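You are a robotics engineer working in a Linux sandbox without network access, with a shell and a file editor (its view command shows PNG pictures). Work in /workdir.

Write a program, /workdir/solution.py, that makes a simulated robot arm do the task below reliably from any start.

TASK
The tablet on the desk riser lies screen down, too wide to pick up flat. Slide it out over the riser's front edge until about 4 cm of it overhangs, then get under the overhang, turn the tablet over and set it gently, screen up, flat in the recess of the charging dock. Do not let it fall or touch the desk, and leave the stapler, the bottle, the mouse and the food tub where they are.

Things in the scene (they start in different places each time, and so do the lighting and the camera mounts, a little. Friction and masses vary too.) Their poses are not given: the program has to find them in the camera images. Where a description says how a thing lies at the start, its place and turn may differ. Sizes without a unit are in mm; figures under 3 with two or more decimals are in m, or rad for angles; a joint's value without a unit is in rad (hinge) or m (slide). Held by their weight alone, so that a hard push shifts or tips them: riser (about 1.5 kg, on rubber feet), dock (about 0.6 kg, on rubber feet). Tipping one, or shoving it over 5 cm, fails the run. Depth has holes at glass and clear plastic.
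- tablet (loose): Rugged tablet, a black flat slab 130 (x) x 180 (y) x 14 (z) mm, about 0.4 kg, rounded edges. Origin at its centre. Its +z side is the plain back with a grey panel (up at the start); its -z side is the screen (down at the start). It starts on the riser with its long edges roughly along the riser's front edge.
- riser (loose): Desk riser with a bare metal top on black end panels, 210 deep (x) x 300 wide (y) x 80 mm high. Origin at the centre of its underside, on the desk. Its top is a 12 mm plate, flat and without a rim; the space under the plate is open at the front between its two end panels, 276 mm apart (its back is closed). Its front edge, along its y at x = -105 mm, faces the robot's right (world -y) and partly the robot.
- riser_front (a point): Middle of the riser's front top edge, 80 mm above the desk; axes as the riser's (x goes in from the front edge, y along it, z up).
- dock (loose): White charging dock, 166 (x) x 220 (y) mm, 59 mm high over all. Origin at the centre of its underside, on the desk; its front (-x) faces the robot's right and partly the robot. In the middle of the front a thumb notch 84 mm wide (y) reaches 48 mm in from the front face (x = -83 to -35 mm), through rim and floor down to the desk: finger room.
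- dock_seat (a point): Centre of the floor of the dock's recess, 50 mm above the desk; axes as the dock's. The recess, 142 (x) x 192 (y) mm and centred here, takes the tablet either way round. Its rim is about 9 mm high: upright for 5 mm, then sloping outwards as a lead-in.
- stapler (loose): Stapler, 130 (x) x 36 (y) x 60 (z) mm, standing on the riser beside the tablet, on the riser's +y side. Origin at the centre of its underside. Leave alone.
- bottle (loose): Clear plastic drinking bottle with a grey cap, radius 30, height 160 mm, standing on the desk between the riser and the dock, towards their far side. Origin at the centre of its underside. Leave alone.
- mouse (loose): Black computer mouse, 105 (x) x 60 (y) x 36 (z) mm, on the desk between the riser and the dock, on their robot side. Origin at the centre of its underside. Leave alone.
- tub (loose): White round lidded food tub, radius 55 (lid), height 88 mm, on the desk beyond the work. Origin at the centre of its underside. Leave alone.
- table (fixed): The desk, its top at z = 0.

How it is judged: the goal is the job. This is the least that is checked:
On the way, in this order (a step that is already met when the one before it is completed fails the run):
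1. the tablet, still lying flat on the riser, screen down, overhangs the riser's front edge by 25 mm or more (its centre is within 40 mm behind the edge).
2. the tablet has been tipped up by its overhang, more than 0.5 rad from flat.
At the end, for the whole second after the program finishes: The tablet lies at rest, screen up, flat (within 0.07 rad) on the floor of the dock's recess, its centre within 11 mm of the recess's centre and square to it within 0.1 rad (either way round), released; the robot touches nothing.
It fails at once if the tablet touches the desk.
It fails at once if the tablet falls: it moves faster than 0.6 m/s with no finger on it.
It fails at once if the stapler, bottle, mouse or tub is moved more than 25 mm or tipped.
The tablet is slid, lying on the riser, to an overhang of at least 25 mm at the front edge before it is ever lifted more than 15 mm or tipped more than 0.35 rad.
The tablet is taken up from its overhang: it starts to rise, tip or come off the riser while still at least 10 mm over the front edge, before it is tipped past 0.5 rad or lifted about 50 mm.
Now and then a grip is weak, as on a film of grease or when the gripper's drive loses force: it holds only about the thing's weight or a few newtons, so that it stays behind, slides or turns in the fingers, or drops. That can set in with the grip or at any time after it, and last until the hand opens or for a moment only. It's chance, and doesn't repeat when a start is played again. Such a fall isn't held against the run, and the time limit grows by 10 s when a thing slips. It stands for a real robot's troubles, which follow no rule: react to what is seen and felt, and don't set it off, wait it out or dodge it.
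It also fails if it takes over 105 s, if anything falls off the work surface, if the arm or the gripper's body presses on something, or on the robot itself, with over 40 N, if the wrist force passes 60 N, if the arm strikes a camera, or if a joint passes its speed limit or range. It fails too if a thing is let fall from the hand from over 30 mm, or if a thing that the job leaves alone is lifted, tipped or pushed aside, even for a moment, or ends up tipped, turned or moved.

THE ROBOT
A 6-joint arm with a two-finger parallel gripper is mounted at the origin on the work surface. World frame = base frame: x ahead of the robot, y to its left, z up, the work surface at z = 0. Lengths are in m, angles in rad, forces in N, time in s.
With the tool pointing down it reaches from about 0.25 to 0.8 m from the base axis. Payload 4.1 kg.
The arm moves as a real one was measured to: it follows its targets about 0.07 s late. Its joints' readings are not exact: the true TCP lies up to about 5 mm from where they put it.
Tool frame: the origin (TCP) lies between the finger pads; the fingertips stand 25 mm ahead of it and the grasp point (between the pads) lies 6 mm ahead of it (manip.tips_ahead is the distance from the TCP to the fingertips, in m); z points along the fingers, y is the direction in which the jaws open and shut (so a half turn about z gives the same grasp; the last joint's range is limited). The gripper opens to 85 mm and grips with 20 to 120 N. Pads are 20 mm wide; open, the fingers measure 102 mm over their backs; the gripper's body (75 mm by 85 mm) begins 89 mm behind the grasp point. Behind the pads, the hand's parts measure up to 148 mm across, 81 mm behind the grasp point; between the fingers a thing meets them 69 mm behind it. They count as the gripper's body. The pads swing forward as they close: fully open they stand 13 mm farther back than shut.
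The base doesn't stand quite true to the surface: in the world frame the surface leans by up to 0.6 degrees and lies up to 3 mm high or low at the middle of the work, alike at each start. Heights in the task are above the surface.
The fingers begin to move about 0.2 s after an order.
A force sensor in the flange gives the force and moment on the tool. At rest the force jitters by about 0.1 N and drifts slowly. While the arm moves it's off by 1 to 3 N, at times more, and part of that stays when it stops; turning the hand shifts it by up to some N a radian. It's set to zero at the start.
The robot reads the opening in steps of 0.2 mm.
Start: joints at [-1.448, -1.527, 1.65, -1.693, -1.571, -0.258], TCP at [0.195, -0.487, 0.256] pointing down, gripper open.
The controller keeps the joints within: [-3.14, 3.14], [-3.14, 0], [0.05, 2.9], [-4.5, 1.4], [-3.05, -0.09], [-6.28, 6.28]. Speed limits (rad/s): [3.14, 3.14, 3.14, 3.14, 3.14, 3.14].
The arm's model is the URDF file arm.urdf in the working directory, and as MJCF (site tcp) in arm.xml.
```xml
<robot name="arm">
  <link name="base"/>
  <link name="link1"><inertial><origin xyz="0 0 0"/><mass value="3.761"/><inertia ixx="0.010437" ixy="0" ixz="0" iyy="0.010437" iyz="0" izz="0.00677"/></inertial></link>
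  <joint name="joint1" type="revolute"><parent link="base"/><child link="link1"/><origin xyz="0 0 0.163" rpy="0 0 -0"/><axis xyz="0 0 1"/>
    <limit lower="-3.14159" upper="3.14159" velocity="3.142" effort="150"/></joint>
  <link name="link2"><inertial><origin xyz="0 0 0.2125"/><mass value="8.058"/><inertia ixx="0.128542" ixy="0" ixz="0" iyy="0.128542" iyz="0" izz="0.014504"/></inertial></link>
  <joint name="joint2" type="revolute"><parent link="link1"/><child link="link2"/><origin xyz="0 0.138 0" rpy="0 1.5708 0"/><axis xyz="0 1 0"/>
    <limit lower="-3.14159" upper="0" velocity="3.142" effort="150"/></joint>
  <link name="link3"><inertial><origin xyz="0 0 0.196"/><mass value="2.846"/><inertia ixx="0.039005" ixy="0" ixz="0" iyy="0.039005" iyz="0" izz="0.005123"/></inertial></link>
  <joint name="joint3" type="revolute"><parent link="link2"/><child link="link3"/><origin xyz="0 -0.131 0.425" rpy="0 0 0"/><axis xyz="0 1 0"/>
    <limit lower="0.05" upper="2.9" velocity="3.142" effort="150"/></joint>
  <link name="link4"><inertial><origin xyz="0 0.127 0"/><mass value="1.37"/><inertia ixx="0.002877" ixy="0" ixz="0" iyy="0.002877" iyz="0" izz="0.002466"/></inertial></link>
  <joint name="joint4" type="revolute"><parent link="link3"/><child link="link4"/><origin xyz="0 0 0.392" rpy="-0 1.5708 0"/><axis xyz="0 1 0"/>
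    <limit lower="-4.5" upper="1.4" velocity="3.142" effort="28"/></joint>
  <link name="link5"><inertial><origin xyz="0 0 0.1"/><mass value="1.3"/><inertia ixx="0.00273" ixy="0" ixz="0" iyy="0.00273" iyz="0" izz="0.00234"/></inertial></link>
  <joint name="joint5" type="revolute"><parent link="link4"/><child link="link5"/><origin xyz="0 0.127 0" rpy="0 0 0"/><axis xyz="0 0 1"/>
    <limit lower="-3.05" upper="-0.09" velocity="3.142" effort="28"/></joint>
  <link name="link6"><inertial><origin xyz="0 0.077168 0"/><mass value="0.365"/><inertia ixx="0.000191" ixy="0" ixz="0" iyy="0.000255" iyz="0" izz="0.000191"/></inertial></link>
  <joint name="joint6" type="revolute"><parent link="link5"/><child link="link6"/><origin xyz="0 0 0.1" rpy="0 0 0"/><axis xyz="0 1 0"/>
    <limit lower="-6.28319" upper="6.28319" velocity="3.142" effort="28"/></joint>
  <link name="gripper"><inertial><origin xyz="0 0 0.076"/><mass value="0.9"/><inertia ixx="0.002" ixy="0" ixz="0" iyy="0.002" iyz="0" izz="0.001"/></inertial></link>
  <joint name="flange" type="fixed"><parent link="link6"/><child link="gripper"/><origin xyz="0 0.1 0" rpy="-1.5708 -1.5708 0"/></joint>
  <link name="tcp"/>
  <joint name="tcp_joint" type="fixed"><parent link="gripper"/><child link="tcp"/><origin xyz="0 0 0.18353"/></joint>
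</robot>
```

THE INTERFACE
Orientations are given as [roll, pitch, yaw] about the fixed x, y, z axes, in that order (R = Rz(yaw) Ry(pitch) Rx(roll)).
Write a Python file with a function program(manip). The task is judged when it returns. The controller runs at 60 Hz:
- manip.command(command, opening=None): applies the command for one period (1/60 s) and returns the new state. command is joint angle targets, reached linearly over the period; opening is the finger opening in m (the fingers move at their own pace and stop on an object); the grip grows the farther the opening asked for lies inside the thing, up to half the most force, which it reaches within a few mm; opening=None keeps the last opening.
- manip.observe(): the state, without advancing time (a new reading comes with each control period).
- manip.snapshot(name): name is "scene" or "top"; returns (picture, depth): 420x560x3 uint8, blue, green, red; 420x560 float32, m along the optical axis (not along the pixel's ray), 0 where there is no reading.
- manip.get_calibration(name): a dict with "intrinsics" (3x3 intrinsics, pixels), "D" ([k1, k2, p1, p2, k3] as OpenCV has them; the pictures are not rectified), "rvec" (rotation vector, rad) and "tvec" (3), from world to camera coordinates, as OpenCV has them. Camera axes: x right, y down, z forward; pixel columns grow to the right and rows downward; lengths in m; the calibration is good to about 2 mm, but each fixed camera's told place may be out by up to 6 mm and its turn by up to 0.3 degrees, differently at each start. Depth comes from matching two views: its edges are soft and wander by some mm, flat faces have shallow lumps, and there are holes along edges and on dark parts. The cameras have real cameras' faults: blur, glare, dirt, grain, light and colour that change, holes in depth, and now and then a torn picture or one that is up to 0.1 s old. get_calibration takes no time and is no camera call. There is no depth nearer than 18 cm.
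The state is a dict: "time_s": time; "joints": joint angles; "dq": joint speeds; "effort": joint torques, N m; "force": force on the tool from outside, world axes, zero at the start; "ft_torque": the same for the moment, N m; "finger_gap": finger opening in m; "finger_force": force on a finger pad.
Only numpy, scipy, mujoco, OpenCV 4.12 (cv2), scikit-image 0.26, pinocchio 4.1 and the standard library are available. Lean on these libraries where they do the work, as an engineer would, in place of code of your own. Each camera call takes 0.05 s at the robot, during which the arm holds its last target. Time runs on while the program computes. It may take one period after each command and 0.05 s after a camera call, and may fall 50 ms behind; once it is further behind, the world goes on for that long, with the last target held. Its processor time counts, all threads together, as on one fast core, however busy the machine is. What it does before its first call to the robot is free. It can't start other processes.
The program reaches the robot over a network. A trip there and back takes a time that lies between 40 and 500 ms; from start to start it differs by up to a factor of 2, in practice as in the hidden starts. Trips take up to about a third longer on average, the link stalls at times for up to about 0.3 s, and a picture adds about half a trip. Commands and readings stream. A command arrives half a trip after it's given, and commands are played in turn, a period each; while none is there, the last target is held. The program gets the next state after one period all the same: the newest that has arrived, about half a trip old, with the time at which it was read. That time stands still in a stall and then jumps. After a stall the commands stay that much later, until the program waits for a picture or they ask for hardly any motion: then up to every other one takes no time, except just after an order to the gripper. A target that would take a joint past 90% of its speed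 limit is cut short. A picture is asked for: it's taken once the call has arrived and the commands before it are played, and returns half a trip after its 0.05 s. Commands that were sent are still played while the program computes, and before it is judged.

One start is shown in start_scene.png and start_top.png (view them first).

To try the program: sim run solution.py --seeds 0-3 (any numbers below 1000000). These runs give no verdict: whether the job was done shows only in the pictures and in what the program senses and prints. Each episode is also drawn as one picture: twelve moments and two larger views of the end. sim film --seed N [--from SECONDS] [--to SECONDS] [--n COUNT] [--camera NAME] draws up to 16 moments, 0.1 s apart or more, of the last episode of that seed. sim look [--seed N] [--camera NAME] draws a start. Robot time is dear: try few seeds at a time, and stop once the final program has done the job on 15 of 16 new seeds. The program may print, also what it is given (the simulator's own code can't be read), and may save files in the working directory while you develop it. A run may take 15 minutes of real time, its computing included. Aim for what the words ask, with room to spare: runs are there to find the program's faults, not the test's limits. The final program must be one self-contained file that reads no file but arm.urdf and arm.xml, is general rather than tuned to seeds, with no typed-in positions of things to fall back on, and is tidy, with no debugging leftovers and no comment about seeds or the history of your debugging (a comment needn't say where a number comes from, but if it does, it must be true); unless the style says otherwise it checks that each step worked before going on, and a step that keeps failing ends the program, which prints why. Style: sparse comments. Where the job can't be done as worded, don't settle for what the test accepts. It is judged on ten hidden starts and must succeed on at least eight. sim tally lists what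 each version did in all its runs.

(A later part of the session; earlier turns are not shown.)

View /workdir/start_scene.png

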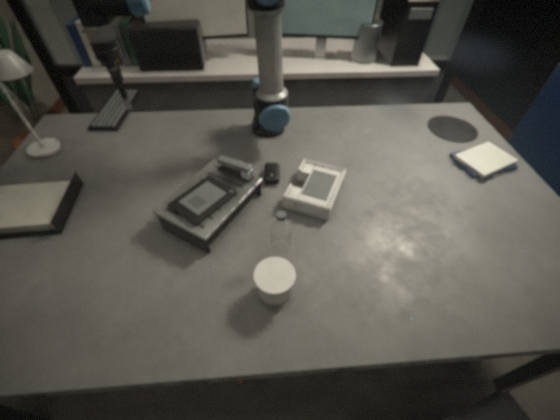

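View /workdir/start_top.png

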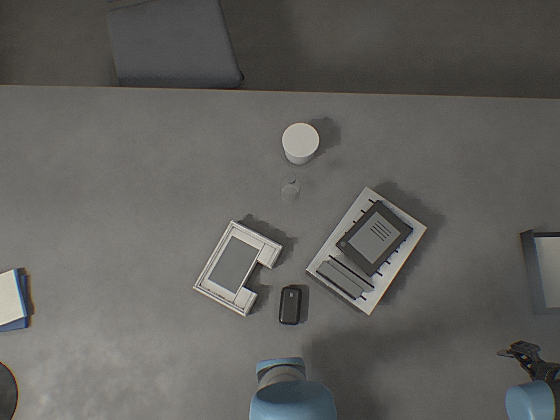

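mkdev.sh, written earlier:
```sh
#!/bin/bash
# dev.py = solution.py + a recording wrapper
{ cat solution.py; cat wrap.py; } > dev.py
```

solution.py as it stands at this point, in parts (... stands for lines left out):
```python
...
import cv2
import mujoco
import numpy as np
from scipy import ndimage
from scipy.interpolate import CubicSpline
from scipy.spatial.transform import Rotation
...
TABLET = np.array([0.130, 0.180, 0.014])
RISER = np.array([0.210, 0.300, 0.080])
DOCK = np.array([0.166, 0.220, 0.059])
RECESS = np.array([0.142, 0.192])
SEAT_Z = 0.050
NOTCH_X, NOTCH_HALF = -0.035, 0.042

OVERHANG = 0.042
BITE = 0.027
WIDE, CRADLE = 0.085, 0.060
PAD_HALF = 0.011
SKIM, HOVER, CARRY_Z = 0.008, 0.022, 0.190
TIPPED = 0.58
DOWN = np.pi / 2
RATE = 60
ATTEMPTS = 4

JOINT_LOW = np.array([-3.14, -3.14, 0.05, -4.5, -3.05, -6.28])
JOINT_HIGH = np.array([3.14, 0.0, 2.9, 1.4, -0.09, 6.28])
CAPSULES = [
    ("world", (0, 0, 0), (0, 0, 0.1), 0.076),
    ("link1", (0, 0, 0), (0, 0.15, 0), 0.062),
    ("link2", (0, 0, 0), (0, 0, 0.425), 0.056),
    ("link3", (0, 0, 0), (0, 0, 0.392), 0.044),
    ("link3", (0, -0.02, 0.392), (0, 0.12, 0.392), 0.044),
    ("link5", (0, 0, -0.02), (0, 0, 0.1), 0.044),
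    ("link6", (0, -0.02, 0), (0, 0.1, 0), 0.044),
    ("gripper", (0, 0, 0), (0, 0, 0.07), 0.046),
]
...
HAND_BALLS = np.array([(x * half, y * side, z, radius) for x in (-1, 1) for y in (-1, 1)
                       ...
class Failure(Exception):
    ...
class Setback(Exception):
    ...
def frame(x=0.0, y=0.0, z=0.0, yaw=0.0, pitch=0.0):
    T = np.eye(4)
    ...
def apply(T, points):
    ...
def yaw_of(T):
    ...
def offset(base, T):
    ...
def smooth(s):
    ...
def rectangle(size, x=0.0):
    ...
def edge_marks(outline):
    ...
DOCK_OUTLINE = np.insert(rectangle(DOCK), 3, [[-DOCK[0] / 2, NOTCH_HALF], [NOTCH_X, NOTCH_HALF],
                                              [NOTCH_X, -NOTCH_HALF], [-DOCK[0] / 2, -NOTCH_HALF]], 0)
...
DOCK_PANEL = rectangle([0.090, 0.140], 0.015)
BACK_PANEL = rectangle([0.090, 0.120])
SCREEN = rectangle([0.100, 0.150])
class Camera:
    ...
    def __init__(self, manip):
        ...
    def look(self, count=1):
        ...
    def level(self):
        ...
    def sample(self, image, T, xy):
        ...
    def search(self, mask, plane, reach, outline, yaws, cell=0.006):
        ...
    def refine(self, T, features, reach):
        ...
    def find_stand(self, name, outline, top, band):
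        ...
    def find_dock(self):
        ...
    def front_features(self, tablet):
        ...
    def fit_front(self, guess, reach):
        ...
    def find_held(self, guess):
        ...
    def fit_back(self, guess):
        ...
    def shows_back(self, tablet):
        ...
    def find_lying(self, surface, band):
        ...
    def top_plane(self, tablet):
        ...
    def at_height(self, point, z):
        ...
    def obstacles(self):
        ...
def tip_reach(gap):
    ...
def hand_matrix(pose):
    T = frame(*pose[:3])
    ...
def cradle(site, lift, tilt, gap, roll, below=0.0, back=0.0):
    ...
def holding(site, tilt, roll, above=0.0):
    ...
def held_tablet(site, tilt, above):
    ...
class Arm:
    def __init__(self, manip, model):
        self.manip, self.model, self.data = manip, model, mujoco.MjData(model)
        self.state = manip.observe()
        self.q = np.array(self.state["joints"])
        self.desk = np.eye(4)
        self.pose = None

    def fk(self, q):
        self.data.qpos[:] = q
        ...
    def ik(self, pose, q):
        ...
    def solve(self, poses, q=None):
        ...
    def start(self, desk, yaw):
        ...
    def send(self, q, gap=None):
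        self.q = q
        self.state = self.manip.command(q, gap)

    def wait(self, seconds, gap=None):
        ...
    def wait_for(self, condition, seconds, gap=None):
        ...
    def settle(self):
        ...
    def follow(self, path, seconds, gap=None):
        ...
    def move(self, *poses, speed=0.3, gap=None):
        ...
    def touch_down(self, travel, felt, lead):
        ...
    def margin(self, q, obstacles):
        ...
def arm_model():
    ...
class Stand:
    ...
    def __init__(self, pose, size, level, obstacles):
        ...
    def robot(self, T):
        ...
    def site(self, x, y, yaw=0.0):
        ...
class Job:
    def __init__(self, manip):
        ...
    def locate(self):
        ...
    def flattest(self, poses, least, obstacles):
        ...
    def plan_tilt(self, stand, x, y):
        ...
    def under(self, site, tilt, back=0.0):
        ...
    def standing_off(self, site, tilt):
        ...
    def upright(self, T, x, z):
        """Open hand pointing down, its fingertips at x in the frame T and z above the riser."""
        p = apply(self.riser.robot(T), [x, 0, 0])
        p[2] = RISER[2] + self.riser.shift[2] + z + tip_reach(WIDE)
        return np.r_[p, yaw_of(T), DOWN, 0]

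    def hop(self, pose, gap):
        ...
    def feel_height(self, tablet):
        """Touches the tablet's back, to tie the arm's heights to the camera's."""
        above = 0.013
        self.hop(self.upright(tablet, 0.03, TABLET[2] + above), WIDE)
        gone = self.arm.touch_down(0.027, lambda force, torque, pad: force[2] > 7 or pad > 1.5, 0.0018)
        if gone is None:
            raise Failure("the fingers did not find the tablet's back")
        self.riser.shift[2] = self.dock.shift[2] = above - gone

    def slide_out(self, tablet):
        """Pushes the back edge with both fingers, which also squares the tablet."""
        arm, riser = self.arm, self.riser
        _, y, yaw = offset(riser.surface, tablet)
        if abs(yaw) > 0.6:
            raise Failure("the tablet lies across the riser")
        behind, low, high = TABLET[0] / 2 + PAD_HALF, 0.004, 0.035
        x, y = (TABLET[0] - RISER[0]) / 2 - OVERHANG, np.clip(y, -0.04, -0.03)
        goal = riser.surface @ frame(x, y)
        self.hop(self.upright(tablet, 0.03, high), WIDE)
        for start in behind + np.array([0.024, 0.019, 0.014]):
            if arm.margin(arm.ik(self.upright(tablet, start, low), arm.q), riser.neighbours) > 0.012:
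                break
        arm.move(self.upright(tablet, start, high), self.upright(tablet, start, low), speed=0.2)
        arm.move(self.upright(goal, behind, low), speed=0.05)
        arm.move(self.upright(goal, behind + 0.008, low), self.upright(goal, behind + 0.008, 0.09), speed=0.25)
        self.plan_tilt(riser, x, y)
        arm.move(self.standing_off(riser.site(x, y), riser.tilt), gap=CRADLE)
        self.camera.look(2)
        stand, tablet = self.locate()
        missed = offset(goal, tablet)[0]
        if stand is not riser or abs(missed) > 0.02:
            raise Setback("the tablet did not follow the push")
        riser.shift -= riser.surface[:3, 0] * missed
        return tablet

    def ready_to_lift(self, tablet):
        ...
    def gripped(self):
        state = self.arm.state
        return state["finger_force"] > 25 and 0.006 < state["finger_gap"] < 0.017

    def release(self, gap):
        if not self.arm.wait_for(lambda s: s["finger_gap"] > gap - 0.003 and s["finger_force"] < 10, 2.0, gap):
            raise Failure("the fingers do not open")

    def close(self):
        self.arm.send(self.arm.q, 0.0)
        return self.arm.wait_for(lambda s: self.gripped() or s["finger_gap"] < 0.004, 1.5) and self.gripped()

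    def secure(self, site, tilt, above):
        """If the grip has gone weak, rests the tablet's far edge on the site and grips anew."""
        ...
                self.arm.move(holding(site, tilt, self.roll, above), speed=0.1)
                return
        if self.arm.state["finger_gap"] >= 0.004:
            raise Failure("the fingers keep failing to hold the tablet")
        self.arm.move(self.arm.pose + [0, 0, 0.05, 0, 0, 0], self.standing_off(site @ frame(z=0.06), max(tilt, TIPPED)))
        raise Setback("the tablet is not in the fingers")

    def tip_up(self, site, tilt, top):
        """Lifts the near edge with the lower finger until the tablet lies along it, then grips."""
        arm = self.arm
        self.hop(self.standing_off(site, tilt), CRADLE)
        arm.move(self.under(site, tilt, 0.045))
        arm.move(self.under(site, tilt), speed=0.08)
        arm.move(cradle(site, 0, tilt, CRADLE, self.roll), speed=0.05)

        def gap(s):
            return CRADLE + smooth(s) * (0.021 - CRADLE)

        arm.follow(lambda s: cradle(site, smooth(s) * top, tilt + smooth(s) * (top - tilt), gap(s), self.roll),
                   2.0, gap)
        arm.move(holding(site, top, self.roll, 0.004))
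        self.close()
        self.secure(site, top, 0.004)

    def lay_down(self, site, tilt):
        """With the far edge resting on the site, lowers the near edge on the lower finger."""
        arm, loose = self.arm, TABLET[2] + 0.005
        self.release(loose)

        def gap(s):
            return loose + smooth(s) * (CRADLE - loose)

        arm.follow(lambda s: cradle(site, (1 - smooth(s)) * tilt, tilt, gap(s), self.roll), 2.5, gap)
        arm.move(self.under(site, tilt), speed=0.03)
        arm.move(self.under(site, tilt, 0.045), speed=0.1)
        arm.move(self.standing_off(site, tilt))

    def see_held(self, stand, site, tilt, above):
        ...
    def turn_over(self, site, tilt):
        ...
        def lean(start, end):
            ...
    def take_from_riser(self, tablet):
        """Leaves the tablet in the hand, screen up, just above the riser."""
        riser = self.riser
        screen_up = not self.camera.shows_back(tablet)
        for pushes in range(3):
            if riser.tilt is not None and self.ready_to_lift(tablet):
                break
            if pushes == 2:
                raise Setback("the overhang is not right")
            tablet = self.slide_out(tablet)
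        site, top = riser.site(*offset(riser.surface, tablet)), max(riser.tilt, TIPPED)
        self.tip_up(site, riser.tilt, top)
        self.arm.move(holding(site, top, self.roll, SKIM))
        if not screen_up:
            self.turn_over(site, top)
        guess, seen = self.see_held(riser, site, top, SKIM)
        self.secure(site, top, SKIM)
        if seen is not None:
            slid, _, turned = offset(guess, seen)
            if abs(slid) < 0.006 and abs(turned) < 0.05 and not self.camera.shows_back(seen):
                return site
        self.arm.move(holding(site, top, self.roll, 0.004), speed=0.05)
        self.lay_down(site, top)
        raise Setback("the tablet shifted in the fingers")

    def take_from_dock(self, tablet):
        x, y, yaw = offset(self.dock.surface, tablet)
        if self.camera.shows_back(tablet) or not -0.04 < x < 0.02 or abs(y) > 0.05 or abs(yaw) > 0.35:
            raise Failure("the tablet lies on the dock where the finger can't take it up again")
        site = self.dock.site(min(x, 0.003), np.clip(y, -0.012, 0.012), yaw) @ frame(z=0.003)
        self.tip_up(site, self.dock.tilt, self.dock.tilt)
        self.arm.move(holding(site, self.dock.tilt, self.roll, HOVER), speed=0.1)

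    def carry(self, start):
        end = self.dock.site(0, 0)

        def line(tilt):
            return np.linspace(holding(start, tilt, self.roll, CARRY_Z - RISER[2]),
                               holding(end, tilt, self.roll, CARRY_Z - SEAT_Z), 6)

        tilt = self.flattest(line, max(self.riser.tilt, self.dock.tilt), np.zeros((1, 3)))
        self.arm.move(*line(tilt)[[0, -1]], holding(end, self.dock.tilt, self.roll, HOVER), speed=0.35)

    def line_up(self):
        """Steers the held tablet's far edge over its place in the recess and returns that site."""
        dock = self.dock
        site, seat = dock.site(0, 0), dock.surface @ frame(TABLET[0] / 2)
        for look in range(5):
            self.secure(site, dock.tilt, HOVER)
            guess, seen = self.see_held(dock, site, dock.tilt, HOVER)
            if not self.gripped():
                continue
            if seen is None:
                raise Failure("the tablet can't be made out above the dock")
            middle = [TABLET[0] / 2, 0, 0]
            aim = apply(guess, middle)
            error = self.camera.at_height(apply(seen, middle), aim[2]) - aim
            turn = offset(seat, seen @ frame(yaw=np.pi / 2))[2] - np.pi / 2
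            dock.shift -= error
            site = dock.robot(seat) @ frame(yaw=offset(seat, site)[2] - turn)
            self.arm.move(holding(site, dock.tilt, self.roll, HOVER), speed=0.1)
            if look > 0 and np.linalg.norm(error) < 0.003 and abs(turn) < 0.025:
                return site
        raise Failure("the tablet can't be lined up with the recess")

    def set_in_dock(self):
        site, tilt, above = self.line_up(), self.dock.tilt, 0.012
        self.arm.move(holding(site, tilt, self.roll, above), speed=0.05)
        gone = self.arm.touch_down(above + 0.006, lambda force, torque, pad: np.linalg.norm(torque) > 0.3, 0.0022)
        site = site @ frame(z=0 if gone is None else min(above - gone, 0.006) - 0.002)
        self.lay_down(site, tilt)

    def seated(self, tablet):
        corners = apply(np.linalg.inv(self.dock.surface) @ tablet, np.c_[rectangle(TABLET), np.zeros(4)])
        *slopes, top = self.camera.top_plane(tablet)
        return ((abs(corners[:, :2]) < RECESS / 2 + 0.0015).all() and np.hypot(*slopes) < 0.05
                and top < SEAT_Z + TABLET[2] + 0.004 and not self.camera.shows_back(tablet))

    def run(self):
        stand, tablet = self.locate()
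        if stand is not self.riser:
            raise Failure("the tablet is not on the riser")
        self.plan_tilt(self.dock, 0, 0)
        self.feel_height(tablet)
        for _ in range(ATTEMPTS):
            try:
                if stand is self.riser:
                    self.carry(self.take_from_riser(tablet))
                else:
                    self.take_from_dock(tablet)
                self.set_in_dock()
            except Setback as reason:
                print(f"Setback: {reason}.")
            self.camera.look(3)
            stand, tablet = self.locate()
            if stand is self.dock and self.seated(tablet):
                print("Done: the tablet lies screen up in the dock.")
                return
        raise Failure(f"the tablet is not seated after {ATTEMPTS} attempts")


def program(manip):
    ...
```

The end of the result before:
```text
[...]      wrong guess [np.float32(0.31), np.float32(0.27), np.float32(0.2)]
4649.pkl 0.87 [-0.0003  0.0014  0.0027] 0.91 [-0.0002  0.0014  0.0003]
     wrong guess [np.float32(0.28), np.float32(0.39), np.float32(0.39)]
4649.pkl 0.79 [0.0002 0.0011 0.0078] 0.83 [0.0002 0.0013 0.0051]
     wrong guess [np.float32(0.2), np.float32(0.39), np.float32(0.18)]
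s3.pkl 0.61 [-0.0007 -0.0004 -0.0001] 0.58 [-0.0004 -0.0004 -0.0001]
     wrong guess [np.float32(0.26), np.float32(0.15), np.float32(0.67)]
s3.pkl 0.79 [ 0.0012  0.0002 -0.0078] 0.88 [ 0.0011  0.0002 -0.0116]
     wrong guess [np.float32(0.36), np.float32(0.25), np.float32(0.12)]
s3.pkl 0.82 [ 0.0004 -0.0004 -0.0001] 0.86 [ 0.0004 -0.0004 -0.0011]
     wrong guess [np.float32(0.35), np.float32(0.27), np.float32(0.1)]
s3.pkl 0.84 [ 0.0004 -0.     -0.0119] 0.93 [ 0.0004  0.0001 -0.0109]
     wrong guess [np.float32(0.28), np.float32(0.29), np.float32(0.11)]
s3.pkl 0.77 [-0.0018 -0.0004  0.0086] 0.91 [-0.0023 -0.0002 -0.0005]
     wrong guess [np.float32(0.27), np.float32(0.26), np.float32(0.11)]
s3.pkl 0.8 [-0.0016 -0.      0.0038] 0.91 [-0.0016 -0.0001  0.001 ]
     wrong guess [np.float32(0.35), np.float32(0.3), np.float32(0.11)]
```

```bash
cd /workdir; rm logs/*; ./mkdev.sh; time sim run dev.py --seeds 8-15 | grep -v -e drawn
```

```text
seed 8: ran (58.55 s, 1.9 s of it while the program computed)
  peaks (forces smoothed over 0.04 s; joint_speed as a share of its limit): {'wrist_N': 15.41, 'joint_speed': 0.72}
  printed:
      locate ('riser', [11.7, -37.3, -100.2], [1.0, 1.0], [-10.3, 7.2, 94.8])
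      flattest 25
      touch_down 17.5
      flattest 25
      locate ('riser', [-83.5, -37.2, 9.3], [1.0, 1.0], [24.1, -0.5, 94.5])
      see_held ([0.65, 0.76], [6.8, -3.8, -12.5], 't', 29.1667)
    Setback: the tablet shifted in the fingers.
      locate ('riser', [-76.7, -41.3, 2.3], [0.25, 0.73], [27.9, 0.0, 94.5])
      see_held ([0.71, 0.8], [1.9, 1.1, 3.6], 't', 42.5917)
      flattest 25
      see_held ([0.72, 0.78], [1.3, 2.1, 4.1], 't', 45.6417)
      see_held ([0.76, 0.8], [-0.2, -0.4, 4.5], 't', 46.8)
      touch_down 7.3
      locate ('dock', [-0.2, -0.7, 2.9], [0.31, 0.59], [-3.7, 11.5, 64.5])
    Done: the tablet lies screen up in the dock.
    logs/1799218765289575326.pkl
seed 9: ran (52.29 s, 1.69 s of it while the program computed)
  peaks (forces smoothed over 0.04 s; joint_speed as a share of its limit): {'wrist_N': 24.32, 'joint_speed': 0.72}
  printed:
      locate ('riser', [9.7, -31.2, -161.7], [0.97, 1.0], [-1.2, -9.8, 93.9])
      flattest 45
      touch_down 19.6
      flattest 25
      locate ('riser', [-75.6, -31.9, 11.9], [1.0, 1.0], [-6.7, -1.8, 94.0])
      flattest 25
      locate ('riser', [-82.2, -32.1, 9.3], [1.0, 1.0], [-9.0, 2.0, 94.3])
      see_held ([0.72, 0.85], [3.1, -6.1, 3.6], 't', 35.85)
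      flattest 45
      see_held ([0.66, 0.66], [11.7, -9.4, 9.1], 't', 38.9083)
      see_held ([0.71, 0.81], [-0.2, -0.3, 8.7], 't', 40.2583)
      touch_down 8.3
      locate ('dock', [-0.5, -1.1, 26.5], [0.24, 0.68], [-24.5, 7.9, 64.8])
    Done: the tablet lies screen up in the dock.
    logs/1799218735564800681.pkl
seed 10: ran (48.83 s, 1.95 s of it while the program computed)
  peaks (forces smoothed over 0.04 s; joint_speed as a share of its limit): {'wrist_N': 17.64, 'joint_speed': 0.73}
  printed:
      locate ('riser', [21.3, -19.1, 22.1], [1.0, 1.0], [-6.2, 6.1, 95.4])
      flattest 25
      touch_down 15.0
      flattest 25
      locate ('riser', [-81.5, -28.7, 9.3], [1.0, 1.0], [-0.2, 4.1, 94.4])
      see_held ([0.73, 0.91], [1.7, 1.3, 4.5], 't', 30.975)
      flattest 25
      see_held ([0.77, 0.87], [3.8, 2.9, 1.7], 't', 34.2417)
      see_held ([0.75, 0.86], [-0.3, -0.4, 6.9], 't', 35.525)
      touch_down 7.1
      locate ('dock', [-1.0, -1.3, 5.7], [0.26, 0.82], [4.4, -5.6, 64.7])
    Done: the tablet lies screen up in the dock.
    logs/1799218729381036752.pkl
seed 11: ran (48.95 s, 1.77 s of it while the program computed)
  peaks (forces smoothed over 0.04 s; joint_speed as a share of its limit): {'wrist_N': 14.35, 'joint_speed': 0.73}
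  printed:
      locate ('riser', [15.7, -33.8, 56.1], [0.99, 0.98], [5.8, -1.4, 94.4])
      flattest 25
      touch_down 15.6
      flattest 25
      locate ('riser', [-85.8, -35.3, 16.4], [0.98, 0.98], [14.5, -4.2, 95.0])
      see_held ([0.62, 0.7], [2.7, 10.7, 15.9], 't', 30.625)
      flattest 25
      see_held ([0.69, 0.67], [-0.4, 11.6, 17.4], 't', 34.0917)
      see_held ([0.66, 0.71], [0.1, -1.5, 20.2], 't', 35.5667)
      touch_down 8.9
      locate ('dock', [-0.4, -1.3, 0.9], [0.16, 0.79], [-2.2, -1.6, 64.5])
    Done: the tablet lies screen up in the dock.
    logs/1799218728023441980.pkl
seed 12: ran (44.84 s, 1.56 s of it while the program computed)
  peaks (forces smoothed over 0.04 s; joint_speed as a share of its limit): {'wrist_N': 19.78, 'joint_speed': 0.73}
  printed:
      locate ('riser', [17.8, -46.2, -130.4], [1.0, 0.9], [26.7, -4.2, 94.5])
      flattest 41
      touch_down 12.2
      flattest 25
      locate ('riser', [-79.0, -40.7, 4.8], [0.9, 0.77], [-23.7, 0.5, 94.3])
      see_held ([0.8, 0.91], [2.7, 5.6, -1.1], 't', 26.6083)
      flattest 41
      see_held ([0.65, 0.62], [12.3, 4.6, 0.2], 't', 31.1333)
      see_held ([0.65, 0.66], [0.5, -0.1, -3.6], 't', 32.4417)
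      touch_down 10.0
      locate ('dock', [0.4, 0.7, 5.6], [0.21, 0.8], [-16.0, 16.5, 65.1])
    Done: the tablet lies screen up in the dock.
    logs/1799218825801836300.pkl
seed 13: ran (45.66 s, 1.88 s of it while the program computed)
  peaks (forces smoothed over 0.04 s; joint_speed as a share of its limit): {'wrist_N': 16.08, 'joint_speed': 0.73}
  printed:
      locate ('riser', [21.6, -39.0, -138.7], [1.0, 0.99], [11.8, -1.7, 95.0])
      flattest 33
      touch_down 15.4
      flattest 25
      locate ('riser', [-77.0, -39.8, 11.9], [0.99, 0.99], [13.0, 13.7, 94.3])
      see_held ([0.64, 0.76], [2.8, -4.0, 6.9], 't', 28.1333)
      flattest 33
      see_held ([0.69, 0.62], [12.8, -3.8, 16.1], 't', 31.8)
      see_held ([0.73, 0.76], [-1.3, -0.1, 7.3], 't', 33.15)
      touch_down 7.5
      locate ('dock', [1.8, -1.2, 4.9], [0.25, 0.7], [6.5, 5.9, 65.0])
    Done: the tablet lies screen up in the dock.
    logs/1799218833767250184.pkl
seed 14: ran (49.69 s, 1.38 s of it while the program computed)
  peaks (forces smoothed over 0.04 s; joint_speed as a share of its limit): {'wrist_N': 27.78, 'joint_speed': 0.73}
  printed:
      locate ('riser', [12.7, -23.7, 47.7], [1.0, 0.98], [10.2, -5.7, 95.0])
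      flattest 41
      touch_down 17.2
      flattest 25
      locate ('riser', [-76.8, -30.4, 13.8], [0.98, 0.98], [-3.1, 10.7, 94.8])
      see_held ([0.71, 0.83], [1.5, 7.5, 12.1], 't', 30.2917)
      flattest 41
      see_held ([0.74, 0.74], [7.8, 8.9, 15.0], 't', 33.7333)
      see_held ([0.67, 0.76], [0.3, -1.3, 18.2], 't', 35.3417)
      touch_down 9.9
      locate ('dock', [0.7, -0.7, 5.6], [0.22, 0.62], [-19.0, 3.3, 64.6])
    Done: the tablet lies screen up in the dock.
    logs/1799218851946401003.pkl
seed 15: ran (46.74 s, 1.54 s of it while the program computed)
  peaks (forces smoothed over 0.04 s; joint_speed as a share of its limit): {'wrist_N': 19.19, 'joint_speed': 0.73}
  printed:
      locate ('riser', [22.7, -21.5, 13.1], [0.99, 0.99], [17.1, -4.2, 94.4])
      flattest 25
      touch_down 18.8
      flattest 25
      locate ('riser', [-79.6, -29.3, 11.9], [0.99, 0.99], [7.0, -4.8, 93.6])
      see_held ([0.72, 0.88], [0.9, 5.8, 16.3], 't', 30.1667)
      flattest 25
      see_held ([0.71, 0.74], [7.5, 5.1, 5.8], 't', 33.6333)
      see_held ([0.7, 0.82], [-0.6, -0.2, 9.6], 't', 34.85)
      touch_down 6.8
      locate ('dock', [-0.6, -2.2, 5.9], [0.29, 0.57], [9.2, 13.2, 64.4])
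    Done: the tablet lies screen up in the dock.
    logs/1799218875655865415.pkl
8 run

real	4m26.946s
user	0m0.079s
sys	0m0.022s
```

```bash
cd /workdir; python3 pl.py logs/1799218765289575326.pkl 18 45; cat > pk.py <<'E'
import pickle,glob,numpy as np,sys
from scipy.signal import find_peaks
for f in sorted(glob.glob('logs/*.pkl'))[-int(sys.argv[1]):]:
    L=pickle.load(open(f,'rb'))['log'];F=np.array([l[2]['force'] for l in L])
    from scipy.ndimage import median_filter
    D=np.linalg.norm(F-median_filter(F,(121,1)),axis=1)
    print(f[-10:],[(L[i][3],round(L[i][2]['time_s'],1),round(D[i])) for i in find_peaks(D,height=8,distance=30)[0]])
E
python3 pk.py 8
```

View /workdir/a.png

```text
441980.pkl [('hop', 4.1, 11), ('hop', 10.9, 14), ('carry', 33.5, 8)]
036752.pkl [('hop', 11.1, 20)]
800681.pkl [('hop', 9.2, 27), ('release', 44.3, 13)]
575326.pkl [('hop', 9.6, 16)]
836300.pkl [('hop', 3.0, 8), ('hop', 7.2, 22), ('carry', 29.3, 13)]
250184.pkl [('hop', 8.4, 18)]
401003.pkl [('hop', 10.5, 30), ('slide_out', 16.4, 8), ('release', 41.2, 17)]
865415.pkl [('hop', 3.6, 12), ('hop', 10.7, 20)]
```

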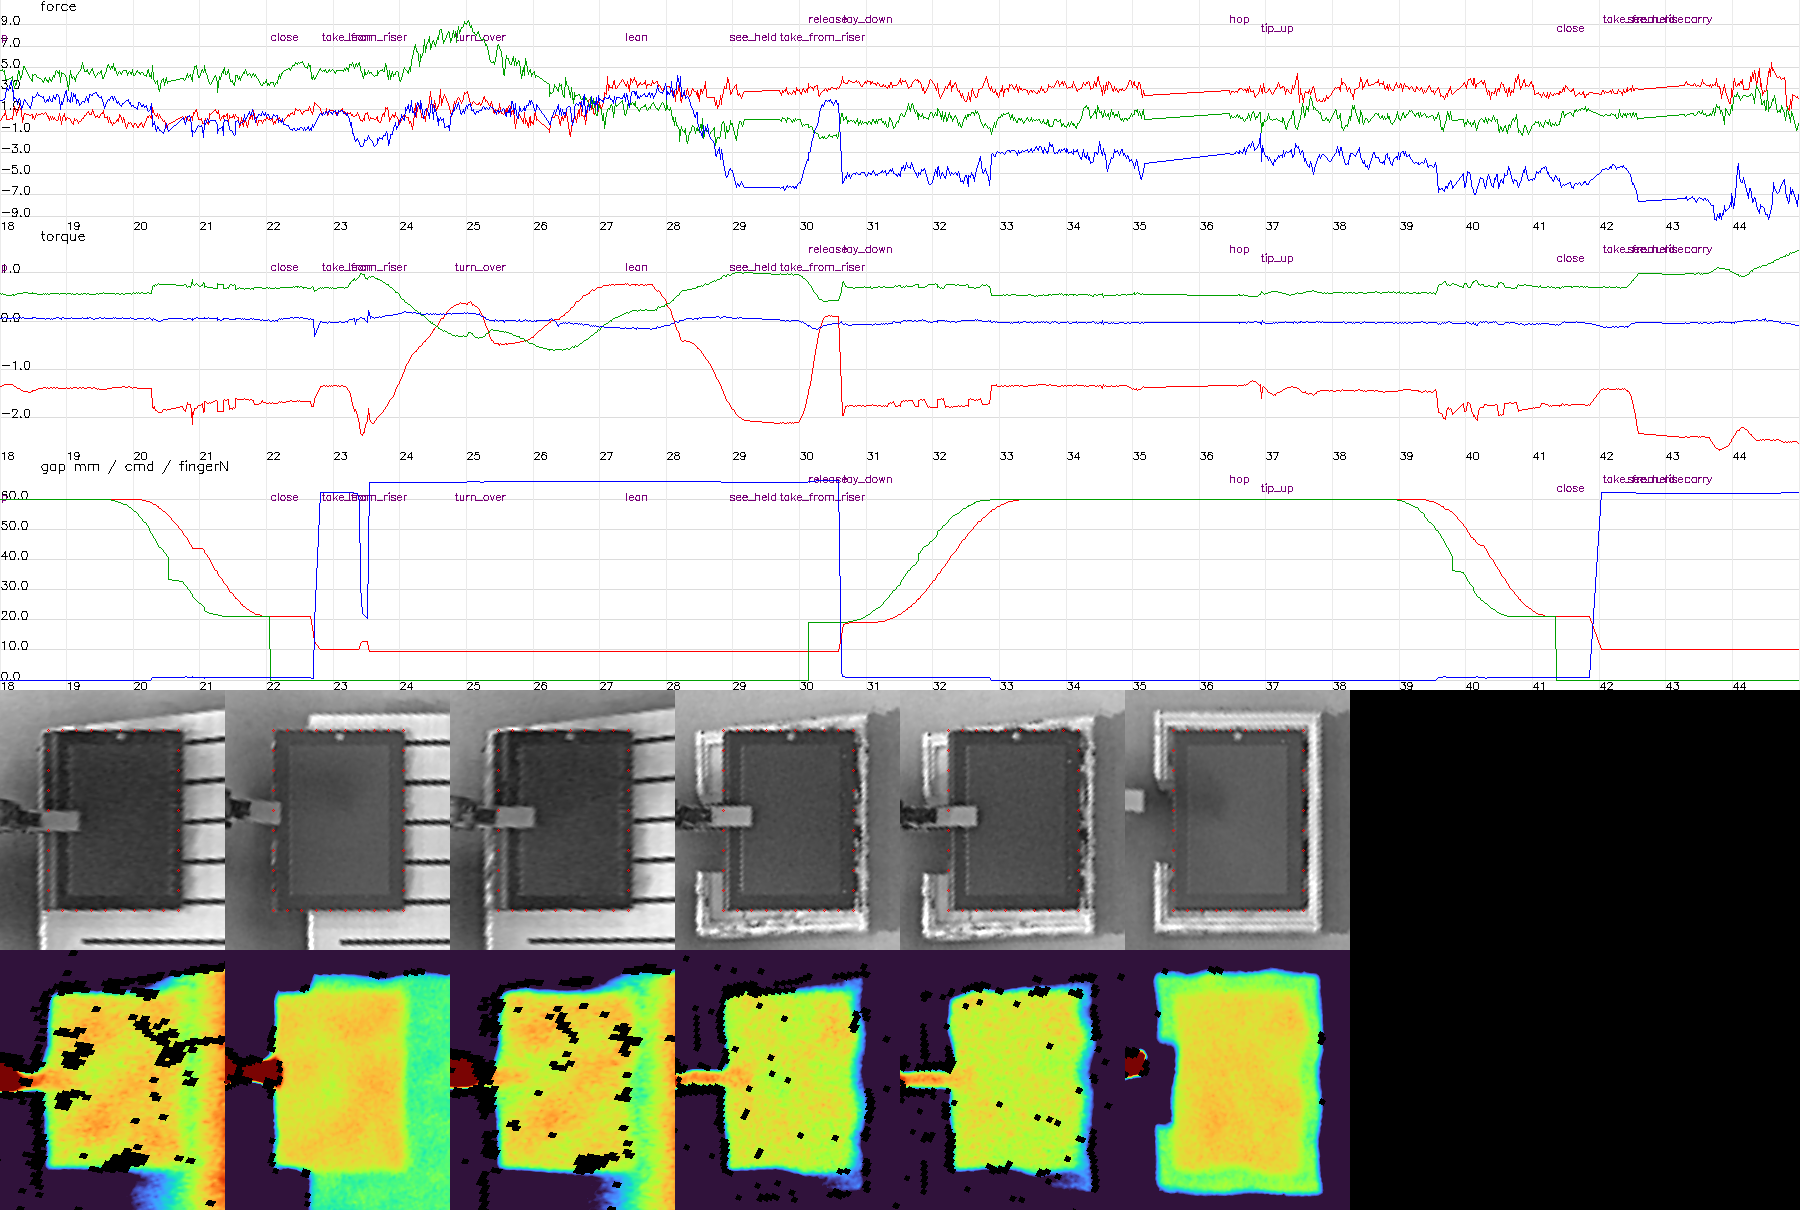

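```bash
cd /workdir; python3 - <<'E'
s=open('solution.py').read()
def rep(a,b):
    global s
    assert s.count(a)==1,(s.count(a),a);s=s.replace(a,b)
rep("PAD_HALF = 0.011\n","PAD_HALF = 0.011\nOPEN_TIPS = 0.009\nFIRM = 35\n")
rep("z + tip_reach(WIDE)","z + OPEN_TIPS")
rep("above = 0.013","above = 0.012")
rep("touch_down(0.027, lambda force, torque, pad: force[2] > 7 or pad > 1.5, 0.0018)","touch_down(0.025, lambda force, torque, pad: force[2] > 7 or pad > 1, 0.0012)")
rep("np.clip(y, -0.04, -0.03)","np.clip(y, -0.042, -0.034)")
rep('''        self.pose = None

''','''        self.pose = None
        self.least_grip = 0.0

''')
rep('''        self.state = self.manip.command(q, gap)
''','''        self.state = self.manip.command(q, gap)
        self.least_grip = min(self.least_grip, self.state["finger_force"])
''')
rep('state["finger_force"] > 25 and','state["finger_force"] > FIRM and')
a=s.index("    def close(self)");b=s.index("    def tip_up")
s=s[:a]+'''    def empty(self):
        return self.arm.state["finger_gap"] < 0.004

    def close(self):
        arm = self.arm
        arm.send(arm.q, 0.0)
        arm.wait_for(lambda state: self.gripped() or self.empty(), 1.8)
        arm.wait(0.15)
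        arm.least_grip = arm.state["finger_force"]
        return self.gripped()

    def secure(self, site, tilt, above):
        """If the grip has faltered, rests the tablet's far edge on the site and grips anew."""
        arm = self.arm
        if self.gripped() and arm.least_grip > FIRM:
            return
        for gap in (0.021, 0.03, None):
            if self.empty():
                arm.move(arm.pose + [0, 0, 0.05, 0, 0, 0], self.standing_off(site @ frame(z=0.06), tilt))
                raise Setback("the tablet is not in the fingers")
            if gap is None:
                raise Failure("the fingers keep failing to hold the tablet")
            print("The grip faltered: gripping anew.")
            if above > SKIM:
                arm.move(holding(site, tilt, self.roll, SKIM), speed=0.05)
            self.release(gap)
            arm.move(holding(site, tilt, self.roll, 0.002), speed=0.05)
            if self.close():
                arm.move(holding(site, tilt, self.roll, above), speed=0.1)
                return

'''+s[b:]
rep('''        arm.move(holding(site, top, self.roll, 0.004))
        self.close()
        self.secure(site, top, 0.004)
''','''        arm.move(holding(site, top, self.roll, 0.003))
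        self.close()
        self.secure(site, top, 0.003)
''')
rep('''    def lay_down(self, site, tilt):
        """With the far edge resting on the site, lowers the near edge on the lower finger."""
        arm, loose = self.arm, TABLET[2] + 0.005
        self.release(loose)
''','''    def lay_down(self, site, tilt, above):
        """Lands the far edge on the site, then lowers the near edge on the lower finger."""
        arm, loose = self.arm, TABLET[2] + 0.005
        arm.move(holding(site, tilt, self.roll, above), speed=0.05)
        gone = arm.touch_down(above + 0.006, lambda force, torque, pad: np.linalg.norm(torque) > 0.3, 0.0018)
        if gone is not None:
            site = site @ frame(z=min(above - gone, 0.005) - 0.002)
        self.release(loose)
''')
rep('''        self.arm.move(holding(site, top, self.roll, 0.004), speed=0.05)
        self.lay_down(site, top)
''','''        self.lay_down(site, top, SKIM)
''')
rep('''        guess, seen = self.see_held(riser, site, top, SKIM)
        self.secure(site, top, SKIM)
        if seen is not None:
''','''        guess, seen = self.see_held(riser, site, top, SKIM)
        if seen is not None and self.gripped():
''')
rep('''        self.arm.move(holding(site, top, self.roll, SKIM))
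        if not''','''        self.arm.move(holding(site, top, self.roll, SKIM))
        if not''')
a=s.index("    def set_in_dock");b=s.index("    def seated")
s=s[:a]+s[b:]
rep("self.set_in_dock()","self.lay_down(self.line_up(), self.dock.tilt, 0.012)")
rep('''            self.secure(site, dock.tilt, HOVER)
            guess''','''            if not self.gripped():
                self.secure(site, dock.tilt, HOVER)
            guess''')
rep("self.dock.tilt), np.zeros((1, 3)))","self.dock.tilt), self.obstacles)")
rep('''        x, y, yaw = offset(self.dock.surface, tablet)
''','''        x, y, yaw = offset(self.dock.surface, tablet)
        if self.arm.state["time_s"] > 80:
            raise Failure("the tablet doesn't look seated, and there is no time left to set it in again")
        print("The tablet is not seated: taking it up again.")
''')
open('solution.py','w').write(s)
E
cat > inj.py <<'E'

import os
def _claim():
    for n in open('faults.txt').read().split():
        try: os.close(os.open('claim_'+n,os.O_CREAT|os.O_EXCL));return n
        except FileExistsError: pass
_F=_claim();print('FAULT',_F);_S=dict(on=False,done=False,n=0)
_cmd=_Rec.command
def _c(s,q,g=None):
    tag=s.log[-1][3] if s.log else ''
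    where={'drive':'lean','grease':'lean','carry':'carry','spin':'turn_over'}.get(_F)
    if tag==where and not _S['done'] and not _S['on']:
        _S['n']+=1
        if _S['n']>(110 if _F=='carry' else 30): _S['on']=True;print('fault on',s.log[-1][2]['time_s'])
    if _S['on']:
        if g is not None and g>.015: _S['on']=False;_S['done']=True
        else: g=.0139
    st=_cmd(s,q,g)
    if _F=='grease' and (_S['on'] or (_S['done'] and st['finger_gap']>.012 and st['finger_gap']<.0145)): st=dict(st,finger_force=60.)
    return st
_Rec.command=_c
_lu=Job.line_up
def _l(s):
    site=_lu(s)
    if _F in('missx','missy') and not _S['done']:
        _S['done']=True;return site@(frame(-.013,0) if _F=='missx' else frame(0,.013,yaw=.04))
    return site
Job.line_up=_l
E
rm -f claim_* logs/*; echo drive grease carry spin missx missy > faults.txt; cat solution.py wrap.py inj.py > devi.py; time sim run devi.py --seeds 16-21 | grep -v drawn
```

```text
seed 16: ran (49.8 s, 1.38 s of it while the program computed)
  peaks (forces smoothed over 0.04 s; joint_speed as a share of its limit): {'wrist_N': 8.4, 'joint_speed': 0.72}
  printed:
    FAULT carry
      locate ('riser', [16.7, -42.3, -109.2], [1.0, 0.98], [5.0, 5.6, 94.4])
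      flattest 25
      touch_down 11.4
      flattest 25
      locate ('riser', [-88.1, -41.4, 8.0], [0.98, 0.94], [-17.0, -1.9, 94.6])
      see_held ([0.69, 0.8], [2.1, -1.3, 8.5], 't', 27.9)
      flattest 25
    fault on 30.425
    The grip faltered: gripping anew.
      see_held ([0.78, 0.83], [-3.1, 1.4, 7.3], 't', 35.225)
      see_held ([0.74, 0.77], [-0.1, -0.8, -2.1], 't', 36.375)
      touch_down 8.1
      locate ('dock', [0.7, -0.2, 13.6], [0.31, 0.87], [-25.0, 4.6, 65.2])
    Done: the tablet lies screen up in the dock.
    logs/1799219126820343098.pkl
seed 17: ran (53.28 s, 1.47 s of it while the program computed)
  peaks (forces smoothed over 0.04 s; joint_speed as a share of its limit): {'wrist_N': 11.45, 'joint_speed': 0.73}
  printed:
    FAULT drive
      locate ('riser', [1.5, -36.5, -136.1], [1.0, 1.0], [2.4, 0.8, 94.0])
      flattest 25
      touch_down 14.7
      flattest 25
      locate ('riser', [-80.1, -36.7, 9.3], [1.0, 1.0], [5.9, 2.3, 94.0])
    fault on 27.175
    The grip faltered: gripping anew.
      see_held ([0.75, 0.89], [3.4, 17.2, 6.9], 't', 35.25)
      flattest 25
      see_held ([0.88, 0.92], [8.7, 17.2, 4.5], 't', 38.175)
      see_held ([0.79, 0.91], [0.9, -0.6, 3.6], 't', 39.75)
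      touch_down 9.0
      locate ('dock', [-1.3, -1.1, 8.5], [0.23, 0.83], [-14.4, 0.4, 63.9])
    Done: the tablet lies screen up in the dock.
    logs/1799219128718218379.pkl
seed 18: ran (67.06 s, 2.25 s of it while the program computed)
  peaks (forces smoothed over 0.04 s; joint_speed as a share of its limit): {'wrist_N': 15.15, 'joint_speed': 0.73}
  printed:
    FAULT grease
      locate ('riser', [2.1, -36.9, 130.4], [0.95, 1.0], [-6.6, -1.4, 94.5])
      flattest 25
      touch_down 4.9
      flattest 25
      locate ('riser', [-78.5, -38.2, 11.9], [1.0, 1.0], [7.6, -11.6, 94.8])
    fault on 20.35
      see_held ([0.79, 0.87], [8.9, 2.9, 13.4], 't', 25.7583)
      touch_down 1.1
    Setback: the tablet shifted in the fingers.
      locate ('riser', [-70.4, -34.9, 26.9], [0.17, 0.92], [3.4, -5.0, 95.2])
      flattest 25
      locate ('riser', [-82.4, -34.7, 13.9], [0.16, 0.91], [0.5, -4.7, 95.0])
      see_held ([0.81, 0.89], [1.3, -0.4, 1.6], 't', 49.5833)
      flattest 25
      see_held ([0.79, 0.86], [6.3, 0.6, 1.7], 't', 53.0)
      see_held ([0.83, 0.85], [0.4, -0.9, -1.8], 't', 54.3083)
      touch_down 8.8
      locate ('dock', [-0.4, -0.2, 0.4], [0.22, 0.79], [7.4, 0.6, 64.9])
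    Done: the tablet lies screen up in the dock.
    logs/1799219178421026820.pkl
seed 19: ran (59.62 s, 2.09 s of it while the program computed)
  peaks (forces smoothed over 0.04 s; joint_speed as a share of its limit): {'wrist_N': 11.07, 'joint_speed': 0.73}
  printed:
    FAULT spin
      locate ('riser', [20.1, -19.8, -22.1], [1.0, 0.99], [5.6, 2.7, 94.6])
      flattest 25
      touch_down 7.3
      flattest 25
      locate ('riser', [-72.8, -32.4, 17.6], [0.99, 0.97], [-6.9, 12.6, 94.5])
      flattest 25
      locate ('riser', [-81.9, -33.4, 18.2], [0.97, 0.96], [-20.7, 6.2, 94.2])
    fault on 33.2417
    The grip faltered: gripping anew.
      see_held ([0.76, 0.9], [4.0, -0.4, 13.7], 't', 39.525)
      flattest 25
      see_held ([0.84, 0.86], [15.3, -1.0, 12.6], 't', 43.2667)
      see_held ([0.83, 0.89], [0.1, -0.8, 13.6], 't', 44.7833)
      touch_down 9.9
      locate ('dock', [0.2, 0.2, 0.6], [0.23, 0.73], [-17.2, -3.0, 64.3])
    Done: the tablet lies screen up in the dock.
    logs/1799219148167806328.pkl
seed 20: ran (69.27 s, 2.6 s of it while the program computed)
  peaks (forces smoothed over 0.04 s; joint_speed as a share of its limit): {'wrist_N': 11.57, 'joint_speed': 0.73}
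  printed:
    FAULT missx
      locate ('riser', [9.2, -27.6, -60.5], [1.0, 1.0], [-7.7, -16.6, 94.8])
      flattest 37
      touch_down 21.2
      flattest 25
      locate ('riser', [-84.3, -33.5, 9.3], [1.0, 1.0], [9.2, 1.3, 94.0])
      see_held ([0.68, 0.81], [2.8, -0.2, 13.7], 't', 32.125)
      flattest 37
      see_held ([0.73, 0.76], [-2.2, 2.5, 12.8], 't', 35.3)
      see_held ([0.7, 0.76], [-0.1, -1.0, 9.0], 't', 36.7833)
      touch_down 11.1
      locate ('dock', [-7.6, -1.1, -0.5], [0.29, 0.79], [-31.0, -4.4, 67.7])
    The tablet is not seated: taking it up again.
      see_held ([0.74, 0.87], [-10.2, 2.3, 14.8], 't', 54.7667)
      see_held ([0.71, 0.79], [11.2, -1.3, 8.6], 't', 56.0667)
      see_held ([0.71, 0.77], [-0.0, -0.5, 18.0], 't', 57.45)
      touch_down 5.5
      locate ('dock', [1.5, -1.6, 4.5], [0.26, 0.74], [14.0, -3.3, 65.3])
    Done: the tablet lies screen up in the dock.
    logs/1799219358779575741.pkl
seed 21: ran (82.62 s, 3.02 s of it while the program computed)
  peaks (forces smoothed over 0.04 s; joint_speed as a share of its limit): {'wrist_N': 11.3, 'joint_speed': 0.73}
  printed:
    FAULT missy
      locate ('riser', [16.5, -39.0, 161.7], [0.99, 1.0], [21.2, -3.0, 94.5])
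      flattest 25
      touch_down 17.7
      flattest 25
      locate ('riser', [-73.3, -39.8, 9.3], [1.0, 1.0], [-18.4, -4.2, 94.3])
      flattest 25
      locate ('riser', [-82.0, -40.1, 9.3], [1.0, 1.0], [-9.0, 6.6, 94.3])
      see_held ([0.66, 0.75], [1.9, -0.5, 3.6], 't', 42.95)
      flattest 25
      see_held ([0.85, 0.89], [12.1, -0.2, -2.6], 't', 46.525)
      see_held ([0.69, 0.7], [1.0, -0.1, -7.2], 't', 48.0167)
      touch_down 1.7
      locate ('dock', [-1.2, 8.9, 29.7], [0.46, 0.87], [-9.5, 36.9, 67.4])
    The tablet is not seated: taking it up again.
      see_held ([0.67, 0.68], [-0.1, 9.1, 20.3], 't', 65.45)
      see_held ([0.74, 0.81], [1.7, -10.0, -10.0], 't', 67.1833)
      see_held ([0.62, 0.72], [0.4, 0.6, -9.8], 't', 68.6917)
      touch_down 7.8
      locate ('dock', [-1.3, -0.7, 10.0], [0.45, 0.88], [-2.3, 8.3, 64.7])
    Done: the tablet lies screen up in the dock.
    logs/1799219394835172658.pkl
6 run

real	6m39.040s
user	0m0.087s
sys	0m0.023s
```

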